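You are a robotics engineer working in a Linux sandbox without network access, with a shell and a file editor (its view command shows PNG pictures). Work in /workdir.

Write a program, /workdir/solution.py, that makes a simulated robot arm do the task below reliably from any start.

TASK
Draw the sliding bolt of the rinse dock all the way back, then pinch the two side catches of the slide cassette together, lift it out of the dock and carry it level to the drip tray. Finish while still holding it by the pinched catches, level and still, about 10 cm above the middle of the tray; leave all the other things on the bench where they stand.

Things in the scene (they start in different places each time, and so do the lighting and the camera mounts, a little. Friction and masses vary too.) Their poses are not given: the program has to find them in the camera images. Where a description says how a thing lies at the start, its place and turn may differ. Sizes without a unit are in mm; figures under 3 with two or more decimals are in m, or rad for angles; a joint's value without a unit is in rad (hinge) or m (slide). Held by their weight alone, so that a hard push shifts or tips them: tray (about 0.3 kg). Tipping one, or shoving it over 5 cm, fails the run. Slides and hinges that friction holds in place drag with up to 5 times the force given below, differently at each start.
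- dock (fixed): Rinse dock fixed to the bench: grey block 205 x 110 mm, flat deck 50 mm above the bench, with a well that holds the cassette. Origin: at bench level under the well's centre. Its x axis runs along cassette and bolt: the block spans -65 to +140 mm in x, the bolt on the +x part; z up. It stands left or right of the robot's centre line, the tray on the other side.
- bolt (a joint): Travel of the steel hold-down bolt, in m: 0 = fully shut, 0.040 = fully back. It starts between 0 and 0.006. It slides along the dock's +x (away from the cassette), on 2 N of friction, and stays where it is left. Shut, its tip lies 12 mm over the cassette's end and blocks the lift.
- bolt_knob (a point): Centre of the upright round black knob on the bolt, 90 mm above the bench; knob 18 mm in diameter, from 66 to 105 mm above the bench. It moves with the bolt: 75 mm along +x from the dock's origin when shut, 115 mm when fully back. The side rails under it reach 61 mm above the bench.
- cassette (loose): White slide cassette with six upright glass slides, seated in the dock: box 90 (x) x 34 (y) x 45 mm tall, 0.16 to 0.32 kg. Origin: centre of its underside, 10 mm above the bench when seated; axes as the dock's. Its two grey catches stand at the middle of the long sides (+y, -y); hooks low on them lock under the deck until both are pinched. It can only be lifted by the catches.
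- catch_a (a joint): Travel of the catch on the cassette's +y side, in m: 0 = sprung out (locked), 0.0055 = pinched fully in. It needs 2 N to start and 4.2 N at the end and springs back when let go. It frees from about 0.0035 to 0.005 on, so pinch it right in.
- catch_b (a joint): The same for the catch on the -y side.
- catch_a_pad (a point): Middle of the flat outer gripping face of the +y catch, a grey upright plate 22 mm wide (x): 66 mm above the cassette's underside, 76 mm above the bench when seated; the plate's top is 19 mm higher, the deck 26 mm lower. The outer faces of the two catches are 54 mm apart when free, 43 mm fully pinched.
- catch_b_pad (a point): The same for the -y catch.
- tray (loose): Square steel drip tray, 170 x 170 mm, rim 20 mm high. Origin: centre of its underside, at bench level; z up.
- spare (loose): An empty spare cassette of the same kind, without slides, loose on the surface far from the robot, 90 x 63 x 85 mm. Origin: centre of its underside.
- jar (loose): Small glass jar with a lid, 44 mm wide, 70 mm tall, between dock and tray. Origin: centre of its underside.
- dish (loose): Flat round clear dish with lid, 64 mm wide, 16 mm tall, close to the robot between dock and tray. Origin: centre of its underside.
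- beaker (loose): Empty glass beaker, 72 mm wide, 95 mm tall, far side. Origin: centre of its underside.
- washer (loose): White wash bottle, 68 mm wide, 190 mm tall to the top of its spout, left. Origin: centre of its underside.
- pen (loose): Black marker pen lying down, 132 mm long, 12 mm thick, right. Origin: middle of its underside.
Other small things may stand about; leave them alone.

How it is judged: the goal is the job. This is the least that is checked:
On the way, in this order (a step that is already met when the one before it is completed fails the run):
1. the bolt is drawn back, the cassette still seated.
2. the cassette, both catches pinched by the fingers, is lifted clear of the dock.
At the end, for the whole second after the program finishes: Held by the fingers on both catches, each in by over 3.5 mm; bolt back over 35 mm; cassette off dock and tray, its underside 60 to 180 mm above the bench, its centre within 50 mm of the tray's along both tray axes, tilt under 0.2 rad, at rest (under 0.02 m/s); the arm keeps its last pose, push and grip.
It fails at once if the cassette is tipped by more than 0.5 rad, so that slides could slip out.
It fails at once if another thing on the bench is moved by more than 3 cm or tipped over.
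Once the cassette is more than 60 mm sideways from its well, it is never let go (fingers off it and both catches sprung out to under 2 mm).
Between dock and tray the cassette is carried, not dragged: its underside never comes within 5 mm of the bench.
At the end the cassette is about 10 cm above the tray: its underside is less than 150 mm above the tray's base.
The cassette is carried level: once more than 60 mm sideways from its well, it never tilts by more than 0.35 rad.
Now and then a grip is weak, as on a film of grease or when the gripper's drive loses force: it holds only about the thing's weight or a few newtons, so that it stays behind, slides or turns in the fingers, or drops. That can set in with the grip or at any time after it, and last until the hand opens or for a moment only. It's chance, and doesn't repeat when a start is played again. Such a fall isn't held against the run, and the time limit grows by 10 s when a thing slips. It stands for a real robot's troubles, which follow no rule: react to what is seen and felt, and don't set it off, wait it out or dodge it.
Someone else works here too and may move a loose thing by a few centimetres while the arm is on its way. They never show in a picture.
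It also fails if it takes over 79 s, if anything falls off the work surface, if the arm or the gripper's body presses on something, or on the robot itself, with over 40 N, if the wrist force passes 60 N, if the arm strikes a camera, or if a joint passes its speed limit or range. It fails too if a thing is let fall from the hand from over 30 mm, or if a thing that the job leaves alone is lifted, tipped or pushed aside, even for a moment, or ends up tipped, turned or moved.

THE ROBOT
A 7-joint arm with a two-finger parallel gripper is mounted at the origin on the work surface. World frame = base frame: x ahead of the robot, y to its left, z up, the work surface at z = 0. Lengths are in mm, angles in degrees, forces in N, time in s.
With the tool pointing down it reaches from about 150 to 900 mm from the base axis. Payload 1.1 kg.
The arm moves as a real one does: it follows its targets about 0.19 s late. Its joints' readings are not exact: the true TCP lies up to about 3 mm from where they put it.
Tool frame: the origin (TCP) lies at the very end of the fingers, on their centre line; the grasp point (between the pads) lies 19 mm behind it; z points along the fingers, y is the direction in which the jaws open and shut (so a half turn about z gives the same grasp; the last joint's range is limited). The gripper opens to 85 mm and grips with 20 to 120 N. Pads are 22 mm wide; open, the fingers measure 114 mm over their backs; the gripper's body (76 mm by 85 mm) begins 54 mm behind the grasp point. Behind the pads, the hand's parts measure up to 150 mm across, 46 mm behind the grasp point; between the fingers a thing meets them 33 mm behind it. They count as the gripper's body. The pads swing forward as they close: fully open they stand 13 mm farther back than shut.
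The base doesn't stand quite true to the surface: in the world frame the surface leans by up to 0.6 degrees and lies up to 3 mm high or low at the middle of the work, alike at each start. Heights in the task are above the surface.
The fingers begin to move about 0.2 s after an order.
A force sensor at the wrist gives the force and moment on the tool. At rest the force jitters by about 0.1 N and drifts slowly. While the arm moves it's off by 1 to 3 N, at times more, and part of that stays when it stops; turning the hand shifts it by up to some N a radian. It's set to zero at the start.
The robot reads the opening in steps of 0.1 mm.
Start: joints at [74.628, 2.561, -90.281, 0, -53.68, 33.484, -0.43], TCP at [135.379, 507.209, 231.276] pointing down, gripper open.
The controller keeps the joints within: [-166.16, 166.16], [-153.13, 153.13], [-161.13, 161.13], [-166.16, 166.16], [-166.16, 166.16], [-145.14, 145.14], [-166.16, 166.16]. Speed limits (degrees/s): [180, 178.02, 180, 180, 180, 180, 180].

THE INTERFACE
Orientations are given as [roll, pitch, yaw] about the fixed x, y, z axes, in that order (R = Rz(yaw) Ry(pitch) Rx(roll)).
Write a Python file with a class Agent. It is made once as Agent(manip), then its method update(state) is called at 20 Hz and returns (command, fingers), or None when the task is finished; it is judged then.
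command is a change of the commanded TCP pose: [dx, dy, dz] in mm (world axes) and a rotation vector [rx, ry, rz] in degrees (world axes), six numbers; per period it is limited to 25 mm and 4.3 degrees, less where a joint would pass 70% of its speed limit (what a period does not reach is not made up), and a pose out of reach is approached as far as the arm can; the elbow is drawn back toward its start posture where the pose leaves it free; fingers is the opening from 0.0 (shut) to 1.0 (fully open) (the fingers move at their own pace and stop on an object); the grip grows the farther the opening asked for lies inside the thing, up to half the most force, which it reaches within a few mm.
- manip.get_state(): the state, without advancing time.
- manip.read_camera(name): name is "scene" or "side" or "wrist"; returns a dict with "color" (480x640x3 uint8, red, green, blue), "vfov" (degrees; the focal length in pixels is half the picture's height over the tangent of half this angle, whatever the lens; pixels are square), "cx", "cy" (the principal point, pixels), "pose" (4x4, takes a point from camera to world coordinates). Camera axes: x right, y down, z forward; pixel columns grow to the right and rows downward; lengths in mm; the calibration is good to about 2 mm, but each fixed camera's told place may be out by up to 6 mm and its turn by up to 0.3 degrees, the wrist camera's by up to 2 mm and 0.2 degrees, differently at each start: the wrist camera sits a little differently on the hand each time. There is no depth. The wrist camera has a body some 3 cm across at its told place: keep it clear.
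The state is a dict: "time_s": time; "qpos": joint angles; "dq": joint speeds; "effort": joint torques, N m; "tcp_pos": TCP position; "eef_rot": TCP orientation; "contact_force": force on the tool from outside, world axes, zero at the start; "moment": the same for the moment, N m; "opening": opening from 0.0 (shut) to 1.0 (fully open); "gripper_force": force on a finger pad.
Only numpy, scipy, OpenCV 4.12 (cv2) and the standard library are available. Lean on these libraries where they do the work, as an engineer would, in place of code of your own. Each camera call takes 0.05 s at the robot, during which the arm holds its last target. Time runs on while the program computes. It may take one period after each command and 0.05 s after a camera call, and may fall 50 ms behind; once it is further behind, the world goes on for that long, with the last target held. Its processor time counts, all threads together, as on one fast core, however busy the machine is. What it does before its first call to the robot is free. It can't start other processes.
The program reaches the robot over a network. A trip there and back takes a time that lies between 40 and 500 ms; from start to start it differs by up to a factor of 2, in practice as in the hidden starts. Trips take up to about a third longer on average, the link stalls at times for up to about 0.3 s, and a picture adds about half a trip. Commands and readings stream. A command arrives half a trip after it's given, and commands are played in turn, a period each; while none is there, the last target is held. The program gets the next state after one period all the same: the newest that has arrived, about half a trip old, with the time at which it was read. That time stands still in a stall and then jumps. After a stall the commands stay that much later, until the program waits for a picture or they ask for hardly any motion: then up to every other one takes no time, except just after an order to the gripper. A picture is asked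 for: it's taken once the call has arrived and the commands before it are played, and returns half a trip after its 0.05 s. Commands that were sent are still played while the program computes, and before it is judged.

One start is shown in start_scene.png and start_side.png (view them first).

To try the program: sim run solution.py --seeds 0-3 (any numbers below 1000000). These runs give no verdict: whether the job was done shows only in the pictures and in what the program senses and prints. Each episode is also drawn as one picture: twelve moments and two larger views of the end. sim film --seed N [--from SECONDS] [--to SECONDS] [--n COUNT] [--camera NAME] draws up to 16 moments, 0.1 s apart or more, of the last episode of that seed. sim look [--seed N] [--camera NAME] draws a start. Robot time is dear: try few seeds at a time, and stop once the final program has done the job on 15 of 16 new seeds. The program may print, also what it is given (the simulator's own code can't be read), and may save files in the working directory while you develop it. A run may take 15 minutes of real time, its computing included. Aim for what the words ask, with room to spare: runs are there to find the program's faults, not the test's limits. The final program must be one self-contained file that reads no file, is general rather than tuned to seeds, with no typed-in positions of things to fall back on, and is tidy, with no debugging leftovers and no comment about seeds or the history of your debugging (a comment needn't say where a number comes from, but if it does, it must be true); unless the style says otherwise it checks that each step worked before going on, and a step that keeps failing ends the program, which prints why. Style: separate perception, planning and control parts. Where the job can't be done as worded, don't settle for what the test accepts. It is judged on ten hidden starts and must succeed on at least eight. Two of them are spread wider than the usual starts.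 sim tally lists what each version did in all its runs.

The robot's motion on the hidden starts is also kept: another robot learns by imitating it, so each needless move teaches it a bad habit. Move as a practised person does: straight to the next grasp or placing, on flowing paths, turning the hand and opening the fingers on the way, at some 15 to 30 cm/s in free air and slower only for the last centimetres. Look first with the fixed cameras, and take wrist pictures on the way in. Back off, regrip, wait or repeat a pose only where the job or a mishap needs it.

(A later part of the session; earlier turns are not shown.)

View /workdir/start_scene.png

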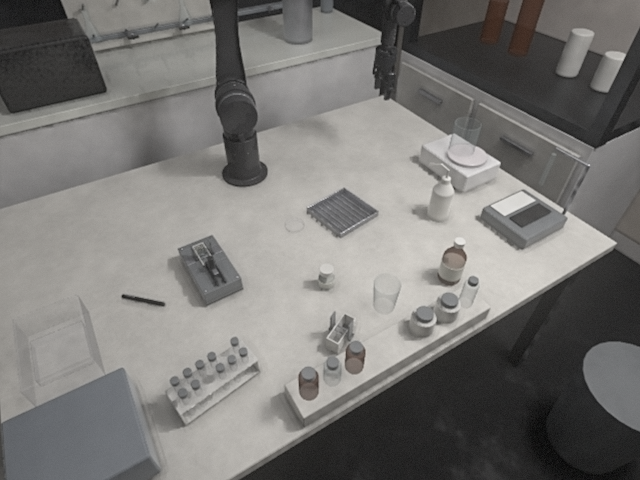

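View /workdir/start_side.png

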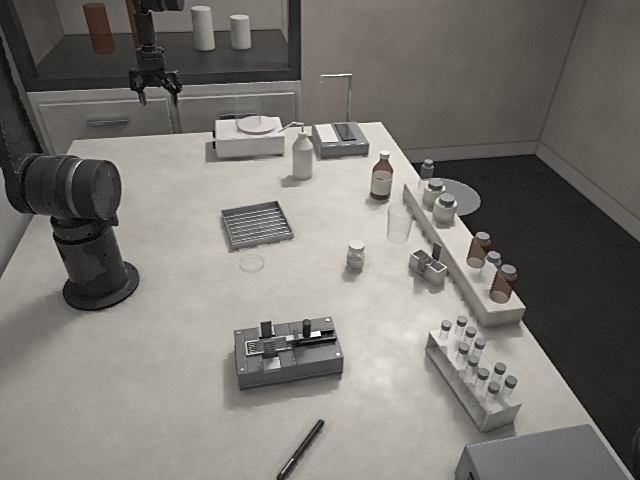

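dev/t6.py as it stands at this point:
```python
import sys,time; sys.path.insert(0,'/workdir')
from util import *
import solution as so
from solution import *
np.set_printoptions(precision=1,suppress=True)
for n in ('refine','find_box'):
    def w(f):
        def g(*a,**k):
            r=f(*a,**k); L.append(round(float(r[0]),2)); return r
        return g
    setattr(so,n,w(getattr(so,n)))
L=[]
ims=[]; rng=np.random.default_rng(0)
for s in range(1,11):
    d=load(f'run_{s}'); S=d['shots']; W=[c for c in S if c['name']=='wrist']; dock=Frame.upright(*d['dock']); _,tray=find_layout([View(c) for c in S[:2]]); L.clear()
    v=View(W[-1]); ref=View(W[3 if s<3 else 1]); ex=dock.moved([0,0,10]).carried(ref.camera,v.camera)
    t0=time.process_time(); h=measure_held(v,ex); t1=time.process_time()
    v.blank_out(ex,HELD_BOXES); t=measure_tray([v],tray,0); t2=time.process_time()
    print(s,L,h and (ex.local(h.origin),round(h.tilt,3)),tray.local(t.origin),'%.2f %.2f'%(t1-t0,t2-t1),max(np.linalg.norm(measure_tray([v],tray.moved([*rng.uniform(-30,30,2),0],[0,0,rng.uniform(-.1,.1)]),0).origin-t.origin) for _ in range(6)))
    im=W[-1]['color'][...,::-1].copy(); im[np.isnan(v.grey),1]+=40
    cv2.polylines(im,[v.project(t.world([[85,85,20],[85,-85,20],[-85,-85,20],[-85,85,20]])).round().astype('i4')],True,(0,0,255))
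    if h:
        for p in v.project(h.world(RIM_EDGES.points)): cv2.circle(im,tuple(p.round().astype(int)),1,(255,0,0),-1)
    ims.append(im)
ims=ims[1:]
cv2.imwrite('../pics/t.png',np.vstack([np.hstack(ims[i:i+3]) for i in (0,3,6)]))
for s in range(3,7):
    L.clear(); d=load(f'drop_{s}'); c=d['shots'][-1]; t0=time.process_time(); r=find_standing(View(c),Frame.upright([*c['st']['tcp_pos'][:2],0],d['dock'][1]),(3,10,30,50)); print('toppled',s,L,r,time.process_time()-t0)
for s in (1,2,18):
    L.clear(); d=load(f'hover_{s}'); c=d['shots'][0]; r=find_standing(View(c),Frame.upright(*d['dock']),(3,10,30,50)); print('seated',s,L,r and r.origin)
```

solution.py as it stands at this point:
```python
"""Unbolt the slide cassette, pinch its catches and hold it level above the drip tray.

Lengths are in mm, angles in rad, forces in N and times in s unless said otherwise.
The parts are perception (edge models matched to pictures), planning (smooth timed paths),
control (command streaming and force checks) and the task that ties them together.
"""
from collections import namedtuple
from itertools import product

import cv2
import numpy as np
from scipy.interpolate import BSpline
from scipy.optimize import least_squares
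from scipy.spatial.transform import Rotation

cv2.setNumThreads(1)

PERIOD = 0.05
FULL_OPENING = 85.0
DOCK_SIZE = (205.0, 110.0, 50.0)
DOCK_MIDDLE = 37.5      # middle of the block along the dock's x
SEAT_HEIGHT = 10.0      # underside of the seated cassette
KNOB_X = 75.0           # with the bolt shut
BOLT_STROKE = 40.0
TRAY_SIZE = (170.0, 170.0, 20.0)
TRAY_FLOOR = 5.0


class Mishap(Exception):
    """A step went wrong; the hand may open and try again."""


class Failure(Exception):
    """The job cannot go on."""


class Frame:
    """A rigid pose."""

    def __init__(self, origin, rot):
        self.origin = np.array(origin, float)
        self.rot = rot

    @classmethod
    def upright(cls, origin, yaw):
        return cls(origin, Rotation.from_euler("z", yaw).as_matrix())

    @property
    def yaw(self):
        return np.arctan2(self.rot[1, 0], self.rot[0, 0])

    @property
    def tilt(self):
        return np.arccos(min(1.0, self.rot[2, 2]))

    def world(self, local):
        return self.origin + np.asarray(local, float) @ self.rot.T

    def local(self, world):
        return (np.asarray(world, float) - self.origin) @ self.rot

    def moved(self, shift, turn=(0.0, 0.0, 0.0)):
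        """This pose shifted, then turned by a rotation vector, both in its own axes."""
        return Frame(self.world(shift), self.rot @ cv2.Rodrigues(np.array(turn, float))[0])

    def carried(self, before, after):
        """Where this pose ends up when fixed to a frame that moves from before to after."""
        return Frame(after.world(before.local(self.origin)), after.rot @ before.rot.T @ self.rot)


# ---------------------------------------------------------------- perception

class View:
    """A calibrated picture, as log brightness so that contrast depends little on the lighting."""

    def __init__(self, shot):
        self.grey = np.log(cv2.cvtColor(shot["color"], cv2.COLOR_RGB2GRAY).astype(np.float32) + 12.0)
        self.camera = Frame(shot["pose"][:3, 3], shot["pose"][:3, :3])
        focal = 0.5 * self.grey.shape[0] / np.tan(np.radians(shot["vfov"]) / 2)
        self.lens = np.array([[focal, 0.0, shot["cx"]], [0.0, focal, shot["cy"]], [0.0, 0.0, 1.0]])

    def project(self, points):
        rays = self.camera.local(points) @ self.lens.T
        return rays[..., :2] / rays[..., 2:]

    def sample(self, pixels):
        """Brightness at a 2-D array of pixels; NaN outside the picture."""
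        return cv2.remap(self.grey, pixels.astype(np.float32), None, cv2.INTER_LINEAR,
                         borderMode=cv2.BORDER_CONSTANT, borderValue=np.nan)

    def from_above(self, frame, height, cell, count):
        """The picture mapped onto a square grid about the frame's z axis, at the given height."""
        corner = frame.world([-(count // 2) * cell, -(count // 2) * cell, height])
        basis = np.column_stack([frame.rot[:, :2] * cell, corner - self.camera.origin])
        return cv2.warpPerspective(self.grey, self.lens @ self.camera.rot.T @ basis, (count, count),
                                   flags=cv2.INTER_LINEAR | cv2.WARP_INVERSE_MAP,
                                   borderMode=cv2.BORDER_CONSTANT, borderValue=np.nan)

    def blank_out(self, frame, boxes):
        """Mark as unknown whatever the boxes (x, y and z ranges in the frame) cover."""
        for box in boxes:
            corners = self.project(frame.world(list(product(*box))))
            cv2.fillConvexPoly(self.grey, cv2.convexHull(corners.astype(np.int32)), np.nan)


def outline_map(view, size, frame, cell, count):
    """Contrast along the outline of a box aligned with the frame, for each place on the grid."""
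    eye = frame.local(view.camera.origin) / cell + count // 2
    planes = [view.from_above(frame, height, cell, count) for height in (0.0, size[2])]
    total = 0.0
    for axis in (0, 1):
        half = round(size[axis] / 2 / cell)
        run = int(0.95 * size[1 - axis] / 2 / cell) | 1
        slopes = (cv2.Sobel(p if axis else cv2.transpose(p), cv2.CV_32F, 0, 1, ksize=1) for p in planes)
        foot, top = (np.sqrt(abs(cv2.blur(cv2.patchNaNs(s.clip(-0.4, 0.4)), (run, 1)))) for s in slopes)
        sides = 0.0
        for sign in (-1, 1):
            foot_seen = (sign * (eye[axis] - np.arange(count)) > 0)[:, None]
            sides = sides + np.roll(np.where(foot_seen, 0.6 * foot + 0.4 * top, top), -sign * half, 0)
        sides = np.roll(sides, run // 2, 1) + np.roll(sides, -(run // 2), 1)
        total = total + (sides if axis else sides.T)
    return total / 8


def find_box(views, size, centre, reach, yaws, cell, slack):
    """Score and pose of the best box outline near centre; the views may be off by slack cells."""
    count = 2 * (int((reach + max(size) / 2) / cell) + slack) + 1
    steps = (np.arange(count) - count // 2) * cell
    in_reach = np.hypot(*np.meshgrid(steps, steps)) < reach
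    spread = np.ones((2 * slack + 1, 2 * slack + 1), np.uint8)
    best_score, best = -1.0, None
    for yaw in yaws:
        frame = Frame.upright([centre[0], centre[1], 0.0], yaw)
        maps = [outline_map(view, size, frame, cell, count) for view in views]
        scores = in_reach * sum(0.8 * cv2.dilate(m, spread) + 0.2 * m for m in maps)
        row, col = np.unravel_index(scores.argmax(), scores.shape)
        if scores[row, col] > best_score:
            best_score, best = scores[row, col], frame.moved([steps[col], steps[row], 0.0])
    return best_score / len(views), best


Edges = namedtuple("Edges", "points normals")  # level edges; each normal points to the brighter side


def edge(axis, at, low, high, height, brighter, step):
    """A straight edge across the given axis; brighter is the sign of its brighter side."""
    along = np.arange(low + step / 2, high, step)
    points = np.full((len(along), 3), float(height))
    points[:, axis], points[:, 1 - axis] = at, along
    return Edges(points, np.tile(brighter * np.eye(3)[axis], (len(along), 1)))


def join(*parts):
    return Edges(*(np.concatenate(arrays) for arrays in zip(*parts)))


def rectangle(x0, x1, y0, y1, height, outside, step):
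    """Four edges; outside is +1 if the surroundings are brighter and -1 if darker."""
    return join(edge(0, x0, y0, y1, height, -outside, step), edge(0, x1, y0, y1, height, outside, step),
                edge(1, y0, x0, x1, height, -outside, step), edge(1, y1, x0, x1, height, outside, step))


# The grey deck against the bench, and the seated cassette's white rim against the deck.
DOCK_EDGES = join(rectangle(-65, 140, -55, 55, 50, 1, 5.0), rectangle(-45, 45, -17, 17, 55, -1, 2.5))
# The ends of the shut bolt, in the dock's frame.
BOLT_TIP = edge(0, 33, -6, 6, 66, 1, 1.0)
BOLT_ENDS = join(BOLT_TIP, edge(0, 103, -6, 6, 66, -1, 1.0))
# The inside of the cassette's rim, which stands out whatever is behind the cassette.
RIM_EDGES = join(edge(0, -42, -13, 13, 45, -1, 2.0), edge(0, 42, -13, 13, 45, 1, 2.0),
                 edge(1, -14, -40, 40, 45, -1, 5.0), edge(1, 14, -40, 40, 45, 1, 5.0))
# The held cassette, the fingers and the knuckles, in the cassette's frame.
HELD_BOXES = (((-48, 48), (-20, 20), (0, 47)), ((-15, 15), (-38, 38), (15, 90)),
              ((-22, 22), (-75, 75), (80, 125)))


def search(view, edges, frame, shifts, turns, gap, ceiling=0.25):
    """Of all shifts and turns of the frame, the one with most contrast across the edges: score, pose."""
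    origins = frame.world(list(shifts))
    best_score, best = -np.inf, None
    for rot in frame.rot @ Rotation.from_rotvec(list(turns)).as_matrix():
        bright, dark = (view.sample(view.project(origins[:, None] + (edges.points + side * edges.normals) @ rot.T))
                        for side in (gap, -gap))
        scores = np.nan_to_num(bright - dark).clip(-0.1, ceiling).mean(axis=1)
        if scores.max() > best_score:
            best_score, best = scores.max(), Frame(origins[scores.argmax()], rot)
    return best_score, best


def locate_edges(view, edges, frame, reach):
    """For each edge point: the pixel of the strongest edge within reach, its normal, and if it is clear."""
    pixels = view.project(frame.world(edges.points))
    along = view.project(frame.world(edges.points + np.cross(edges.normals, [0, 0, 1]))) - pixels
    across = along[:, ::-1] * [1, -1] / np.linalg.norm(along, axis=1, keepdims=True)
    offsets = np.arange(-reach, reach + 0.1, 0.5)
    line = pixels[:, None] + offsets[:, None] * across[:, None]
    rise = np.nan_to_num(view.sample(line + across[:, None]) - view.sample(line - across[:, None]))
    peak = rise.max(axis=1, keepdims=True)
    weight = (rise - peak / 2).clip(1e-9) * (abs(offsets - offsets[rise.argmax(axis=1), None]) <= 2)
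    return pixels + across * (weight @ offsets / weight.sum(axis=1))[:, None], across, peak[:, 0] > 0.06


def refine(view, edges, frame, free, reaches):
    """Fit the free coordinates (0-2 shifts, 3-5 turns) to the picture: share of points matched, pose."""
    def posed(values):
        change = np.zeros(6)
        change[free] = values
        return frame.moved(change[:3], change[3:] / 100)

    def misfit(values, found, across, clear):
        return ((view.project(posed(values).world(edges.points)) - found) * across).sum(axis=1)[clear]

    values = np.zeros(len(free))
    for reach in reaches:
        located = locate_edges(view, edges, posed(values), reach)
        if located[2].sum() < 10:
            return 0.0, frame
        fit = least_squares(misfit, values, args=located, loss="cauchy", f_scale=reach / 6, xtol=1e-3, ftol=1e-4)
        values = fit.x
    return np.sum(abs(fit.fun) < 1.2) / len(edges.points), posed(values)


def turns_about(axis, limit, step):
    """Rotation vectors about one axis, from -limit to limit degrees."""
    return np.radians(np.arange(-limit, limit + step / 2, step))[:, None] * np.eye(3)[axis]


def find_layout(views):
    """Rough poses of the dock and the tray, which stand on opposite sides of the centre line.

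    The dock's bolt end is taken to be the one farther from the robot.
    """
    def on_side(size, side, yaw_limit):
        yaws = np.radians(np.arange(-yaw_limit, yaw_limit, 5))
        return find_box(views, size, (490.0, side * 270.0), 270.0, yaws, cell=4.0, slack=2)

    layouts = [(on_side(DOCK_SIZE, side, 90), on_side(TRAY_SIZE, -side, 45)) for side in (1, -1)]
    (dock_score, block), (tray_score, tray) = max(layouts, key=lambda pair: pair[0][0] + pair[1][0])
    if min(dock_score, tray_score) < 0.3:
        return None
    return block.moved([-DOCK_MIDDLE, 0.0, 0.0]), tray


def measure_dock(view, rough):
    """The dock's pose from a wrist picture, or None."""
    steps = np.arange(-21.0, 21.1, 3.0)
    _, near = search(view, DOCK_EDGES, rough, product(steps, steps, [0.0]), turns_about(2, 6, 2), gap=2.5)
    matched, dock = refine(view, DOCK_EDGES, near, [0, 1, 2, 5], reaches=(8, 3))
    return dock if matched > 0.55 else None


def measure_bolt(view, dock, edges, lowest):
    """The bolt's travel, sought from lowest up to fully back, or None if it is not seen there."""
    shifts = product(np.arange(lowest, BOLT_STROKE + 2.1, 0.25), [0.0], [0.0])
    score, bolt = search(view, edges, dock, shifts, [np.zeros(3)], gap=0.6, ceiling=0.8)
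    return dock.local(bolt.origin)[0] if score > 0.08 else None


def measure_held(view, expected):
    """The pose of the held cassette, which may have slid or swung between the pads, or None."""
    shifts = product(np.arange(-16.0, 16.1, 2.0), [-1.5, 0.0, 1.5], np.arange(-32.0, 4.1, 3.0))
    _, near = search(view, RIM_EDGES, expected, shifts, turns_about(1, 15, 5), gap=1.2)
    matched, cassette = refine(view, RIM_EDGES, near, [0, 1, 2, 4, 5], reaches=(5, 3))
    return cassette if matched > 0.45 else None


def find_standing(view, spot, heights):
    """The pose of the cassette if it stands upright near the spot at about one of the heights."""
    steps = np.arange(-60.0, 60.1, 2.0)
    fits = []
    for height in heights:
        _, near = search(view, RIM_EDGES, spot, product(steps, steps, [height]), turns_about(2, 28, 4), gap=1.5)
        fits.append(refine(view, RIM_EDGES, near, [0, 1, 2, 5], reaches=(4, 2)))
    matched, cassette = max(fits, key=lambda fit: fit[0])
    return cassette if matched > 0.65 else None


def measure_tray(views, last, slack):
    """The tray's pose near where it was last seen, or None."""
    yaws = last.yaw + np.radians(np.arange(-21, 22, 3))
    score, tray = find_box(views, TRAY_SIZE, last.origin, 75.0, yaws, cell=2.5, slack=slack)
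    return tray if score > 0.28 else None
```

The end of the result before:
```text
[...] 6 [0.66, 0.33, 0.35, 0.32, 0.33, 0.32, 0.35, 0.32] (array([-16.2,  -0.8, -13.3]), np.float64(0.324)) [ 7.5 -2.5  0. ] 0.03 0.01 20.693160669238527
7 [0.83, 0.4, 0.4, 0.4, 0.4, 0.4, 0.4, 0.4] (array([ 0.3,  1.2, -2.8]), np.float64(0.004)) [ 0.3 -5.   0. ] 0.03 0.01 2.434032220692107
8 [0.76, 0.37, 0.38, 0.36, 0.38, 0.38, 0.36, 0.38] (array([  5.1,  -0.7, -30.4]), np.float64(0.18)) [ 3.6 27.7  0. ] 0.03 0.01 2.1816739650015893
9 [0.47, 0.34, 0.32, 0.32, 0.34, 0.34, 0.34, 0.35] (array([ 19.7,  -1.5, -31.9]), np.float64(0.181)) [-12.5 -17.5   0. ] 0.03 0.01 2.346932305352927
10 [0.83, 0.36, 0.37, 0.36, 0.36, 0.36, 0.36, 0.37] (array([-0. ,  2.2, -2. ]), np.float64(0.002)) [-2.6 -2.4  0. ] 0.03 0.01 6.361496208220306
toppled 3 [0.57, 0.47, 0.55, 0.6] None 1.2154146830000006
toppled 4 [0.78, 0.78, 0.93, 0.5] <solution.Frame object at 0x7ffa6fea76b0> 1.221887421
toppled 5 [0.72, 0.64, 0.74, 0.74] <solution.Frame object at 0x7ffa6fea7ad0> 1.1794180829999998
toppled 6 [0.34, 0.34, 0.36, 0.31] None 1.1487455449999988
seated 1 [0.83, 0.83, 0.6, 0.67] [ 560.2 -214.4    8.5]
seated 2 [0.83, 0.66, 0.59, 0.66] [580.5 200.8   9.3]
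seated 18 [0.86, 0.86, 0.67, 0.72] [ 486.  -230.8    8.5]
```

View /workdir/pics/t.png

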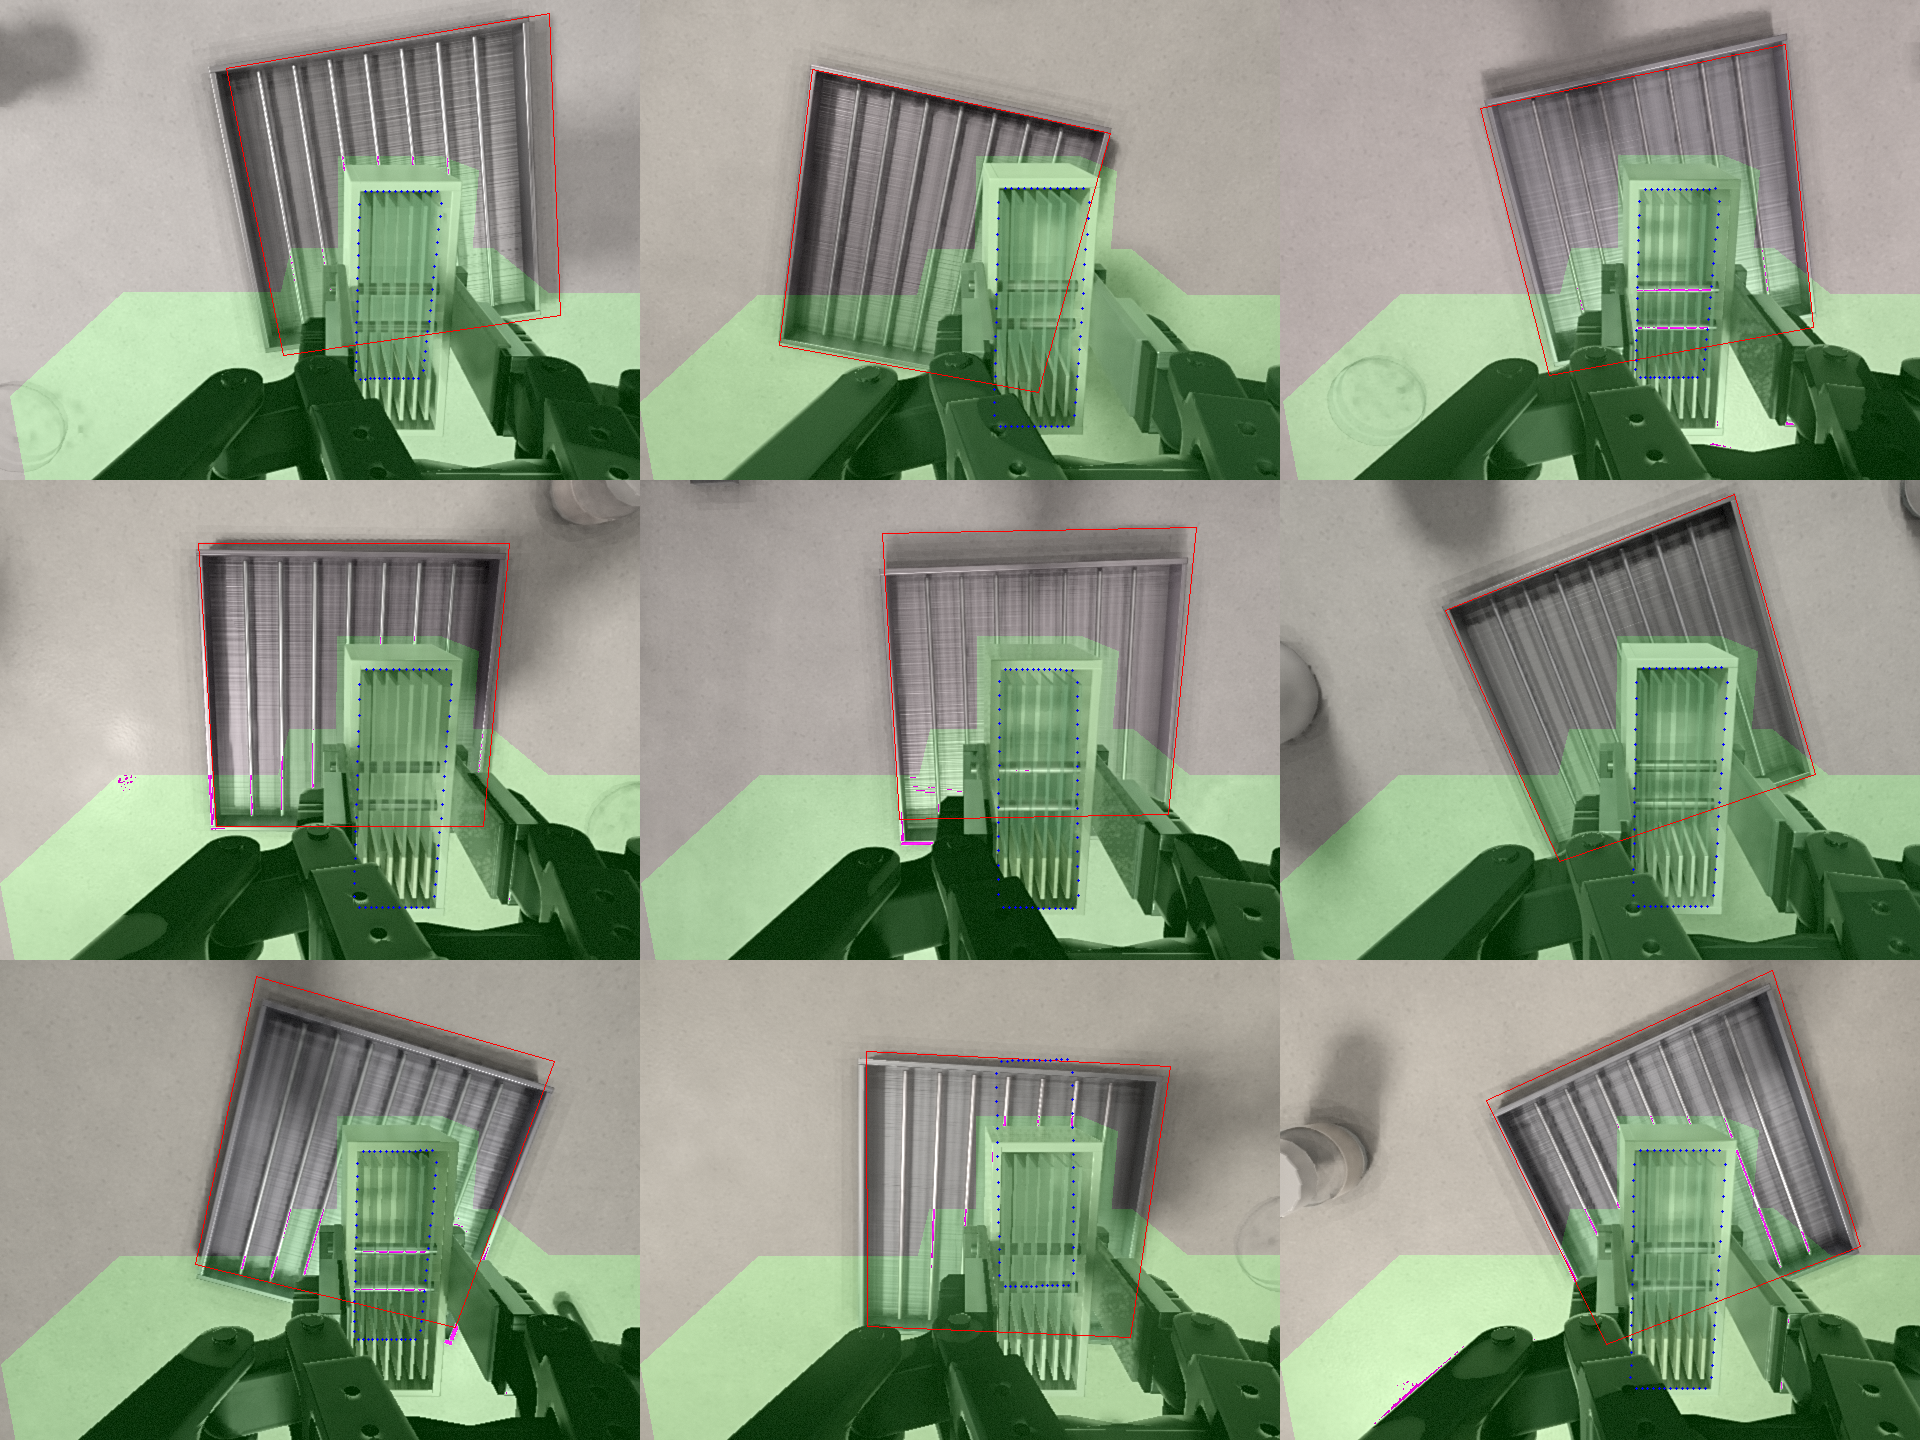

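```bash
cd /workdir; python3 - <<'E'
s=open('solution.py').read()
a=s.index('def measure_held')
s=s[:a]+'''def fine_detail(image):
    return cv2.patchNaNs(image - cv2.GaussianBlur(image, (9, 9), 0)).clip(-0.15, 0.15)


def draw_cassette_top(cell):
    """The cassette seen from above: a white rim round a dark inside with six frosted slide ends."""
    x, y = np.meshgrid(*(np.arange(-int(half / cell), int(half / cell) + 1) * cell for half in (44, 16)))
    rim = (np.maximum(abs(x) - 42, abs(y) - 14) / cell + 0.5).clip(0, 1)
    ends = (x > -38) * (x < -22) * sum(np.exp(-((y - at) / 0.7) ** 2) for at in np.linspace(-11, 11, 6))
    return fine_detail(0.5 * (rim + ends).astype(np.float32))


TOP_CELL = 0.7
CASSETTE_TOP = draw_cassette_top(TOP_CELL)


def find_cassette(view, guesses, reach, free):
    """The cassette's pose, sought within reach of each guess in that guess's plane, or None."""
    count = 2 * int(reach / TOP_CELL) + CASSETTE_TOP.shape[1]
    crop = (CASSETTE_TOP.shape[1] - CASSETTE_TOP.shape[0]) // 2
    best_score, best = -1.0, None
    for guess in guesses:
        top = fine_detail(view.from_above(guess, 45.0, TOP_CELL, count)[crop:-crop])
        scores = cv2.matchTemplate(top, CASSETTE_TOP, cv2.TM_CCOEFF_NORMED)
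        _, score, _, place = cv2.minMaxLoc(scores)
        if score > best_score:
            best_score, best = score, guess.moved([*(np.array(place) - len(scores) // 2) * TOP_CELL, 0.0])
    L.append(round(best_score,2))
    return refine(view, RIM_EDGES, best, free, reaches=(3, 2))[1] if best_score > 0.3 else None


def measure_held(view, expected):
    """The pose of the held cassette, which may have slid down or swung between the pads, or None."""
    guesses = [expected.moved([0.0, 0.0, PAD_HEIGHT], turn).moved([0.0, 0.0, slide - PAD_HEIGHT])
               for turn in turns_about(1, 18, 6) for slide in np.arange(-33.0, 3.1, 3.0)]
    return find_cassette(view, guesses, 5.0, free=[0, 1, 2, 4, 5])


def find_standing(view, spot, heights):
    """The pose of the cassette if it stands upright near the spot at about one of the heights."""
    guesses = [spot.moved([0.0, 0.0, height], turn) for height in heights for turn in turns_about(2, 39, 3)]
    return find_cassette(view, guesses, 70.0, free=[0, 1, 2, 5])


def measure_tray(view, last):
    """The tray's pose from a wrist picture, near where it was last seen, or None."""
    steps = np.arange(-60.0, 60.1, 4.0)
    score, near = search(view, TRAY_EDGES, last, product(steps, steps, [0.0]), turns_about(2, 20, 4), gap=4.0, ceiling=0.6)
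    m, tray = refine(view, TRAY_EDGES, near, [0, 1, 5], reaches=(6, 3))
    L.append((round(float(score),2),round(float(m),2)))
    return tray
L=[]
'''
s=s.replace("KNOB_X =","PAD_HEIGHT = 66.0       # middle of the catches' gripping faces above the cassette's underside\nKNOB_X =")
s=s.replace("# The held cassette, the","# The tray's rim against the bench.\nTRAY_EDGES = rectangle(-85, 85, -85, 85, 20, 1, 10.0)\n# The held cassette, the")
s=s.replace("""(((-48, 48), (-20, 20), (0, 47)), ((-15, 15), (-38, 38), (15, 90)),
              ((-22, 22), (-75, 75), (80, 125)))""","""(((-47, 47), (-19, 19), (0, 46)), ((-13, 13), (-32, 32), (20, 90)),
              ((-14, 14), (-62, 62), (88, 125)))""")
open('solution.py','w').write(s)
s=open('dev/t6.py').read()
a=s.index("for n in ('refine'"); b=s.index("ims=[]; rng")
s=s[:a]+s[b:]
s=s.replace("measure_tray([v],tray,0)","measure_tray(v,tray)").replace("measure_tray([v],","measure_tray(v,").replace(".1)]),0)",".1)]))").replace("range(6)","range(4)").replace("im[np.isnan(v.grey),1]+=40","im[np.isnan(v.grey),1]//=2")
open('dev/t6.py','w').write(s)
E
cd dev; python3 t6.py
```

View /workdir/pics/t.png

```text
1 [0.37, (0.27, 0.22), (0.29, 0.47), (0.25, 0.47), (0.27, 0.34), (0.28, 0.35)] (array([-12.4,  -3. , -10.5]), np.float64(0.253)) [3.5 2.7 0. ] 0.08 0.11 3.7591794030938877
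2 [0.36, (0.29, 0.49), (0.27, 0.5), (0.28, 0.51), (0.3, 0.5), (0.27, 0.46)] (array([ 2.4,  1.1, -2. ]), np.float64(0.055)) [ 11.9 -13.    0. ] 0.07 0.08 4.776706436815553
3 [0.37, (0.32, 0.5), (0.29, 0.49), (0.3, 0.5), (0.29, 0.51), (0.29, 0.49)] (array([ 0.4,  0.4, -2.8]), np.float64(0.002)) [-21.5  26.5   0. ] 0.07 0.06 0.03022808174327678
4 [0.4, (0.22, 0.4), (0.22, 0.4), (0.21, 0.4), (0.21, 0.41), (0.22, 0.54)] (array([ 0.4,  1.2, -1.5]), np.float64(0.006)) [16.4 -1.5  0. ] 0.08 0.10 12.588117306284133
5 [0.35, (0.36, 0.44), (0.32, 0.43), (0.31, 0.44), (0.3, 0.46), (0.32, 0.46)] (array([-12.6,  -4.3, -12.5]), np.float64(0.236)) [ 4.5 -3.2  0. ] 0.08 0.08 0.020168278505296438
6 [0.37, (0.2, 0.35), (0.2, 0.46), (0.22, 0.25), (0.2, 0.44), (0.24, 0.28)] (array([ 4.4,  0.1, -3. ]), np.float64(0.083)) [ 8.2 -3.5  0. ] 0.07 0.06 14.035787497686416
7 [0.47, (0.38, 0.5), (0.39, 0.5), (0.39, 0.5), (0.39, 0.5), (0.35, 0.46)] (array([ 0.3,  1.2, -2.9]), np.float64(0.004)) [-0.9 -3.9  0. ] 0.07 0.09 1.7669549395255175
8 [0.43, (0.3, 0.41), (0.35, 0.38), (0.32, 0.37), (0.32, 0.25), (0.34, 0.38)] (array([-2.4,  1.1, -4.3]), np.float64(0.037)) [-3.3 26.8  0. ] 0.08 0.07 1.4512010258896944
9 [0.34, (0.26, 0.35), (0.23, 0.44), (0.23, 0.44), (0.24, 0.49), (0.23, 0.49)] (array([ 0.1, -0. , -1.8]), np.float64(0.008)) [-13.5  -9.6   0. ] 0.08 0.07 5.909437669102107
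10 [0.36, (0.25, 0.68), (0.28, 0.69), (0.3, 0.69), (0.27, 0.69), (0.26, 0.57)] (array([-13.2,  -2.4, -12.4]), np.float64(0.243)) [-4.3 -3.9  0. ] 0.08 0.07 6.575986300602323
toppled 3 [0.34] <solution.Frame object at 0x7f69041ea7b0> 0.2253978589999992
toppled 4 [0.4] <solution.Frame object at 0x7f69041e8350> 0.23002660999999947
toppled 5 [0.4] <solution.Frame object at 0x7f69041eba70> 0.21829219199999983
toppled 6 [0.31] <solution.Frame object at 0x7f69041e9cd0> 0.20822961000000006
seated 1 [0.62] [ 560.2 -214.4    8.5]
seated 2 [0.51] [580.5 200.8   9.3]
seated 18 [0.65] [ 486.  -230.8    8.5]
```

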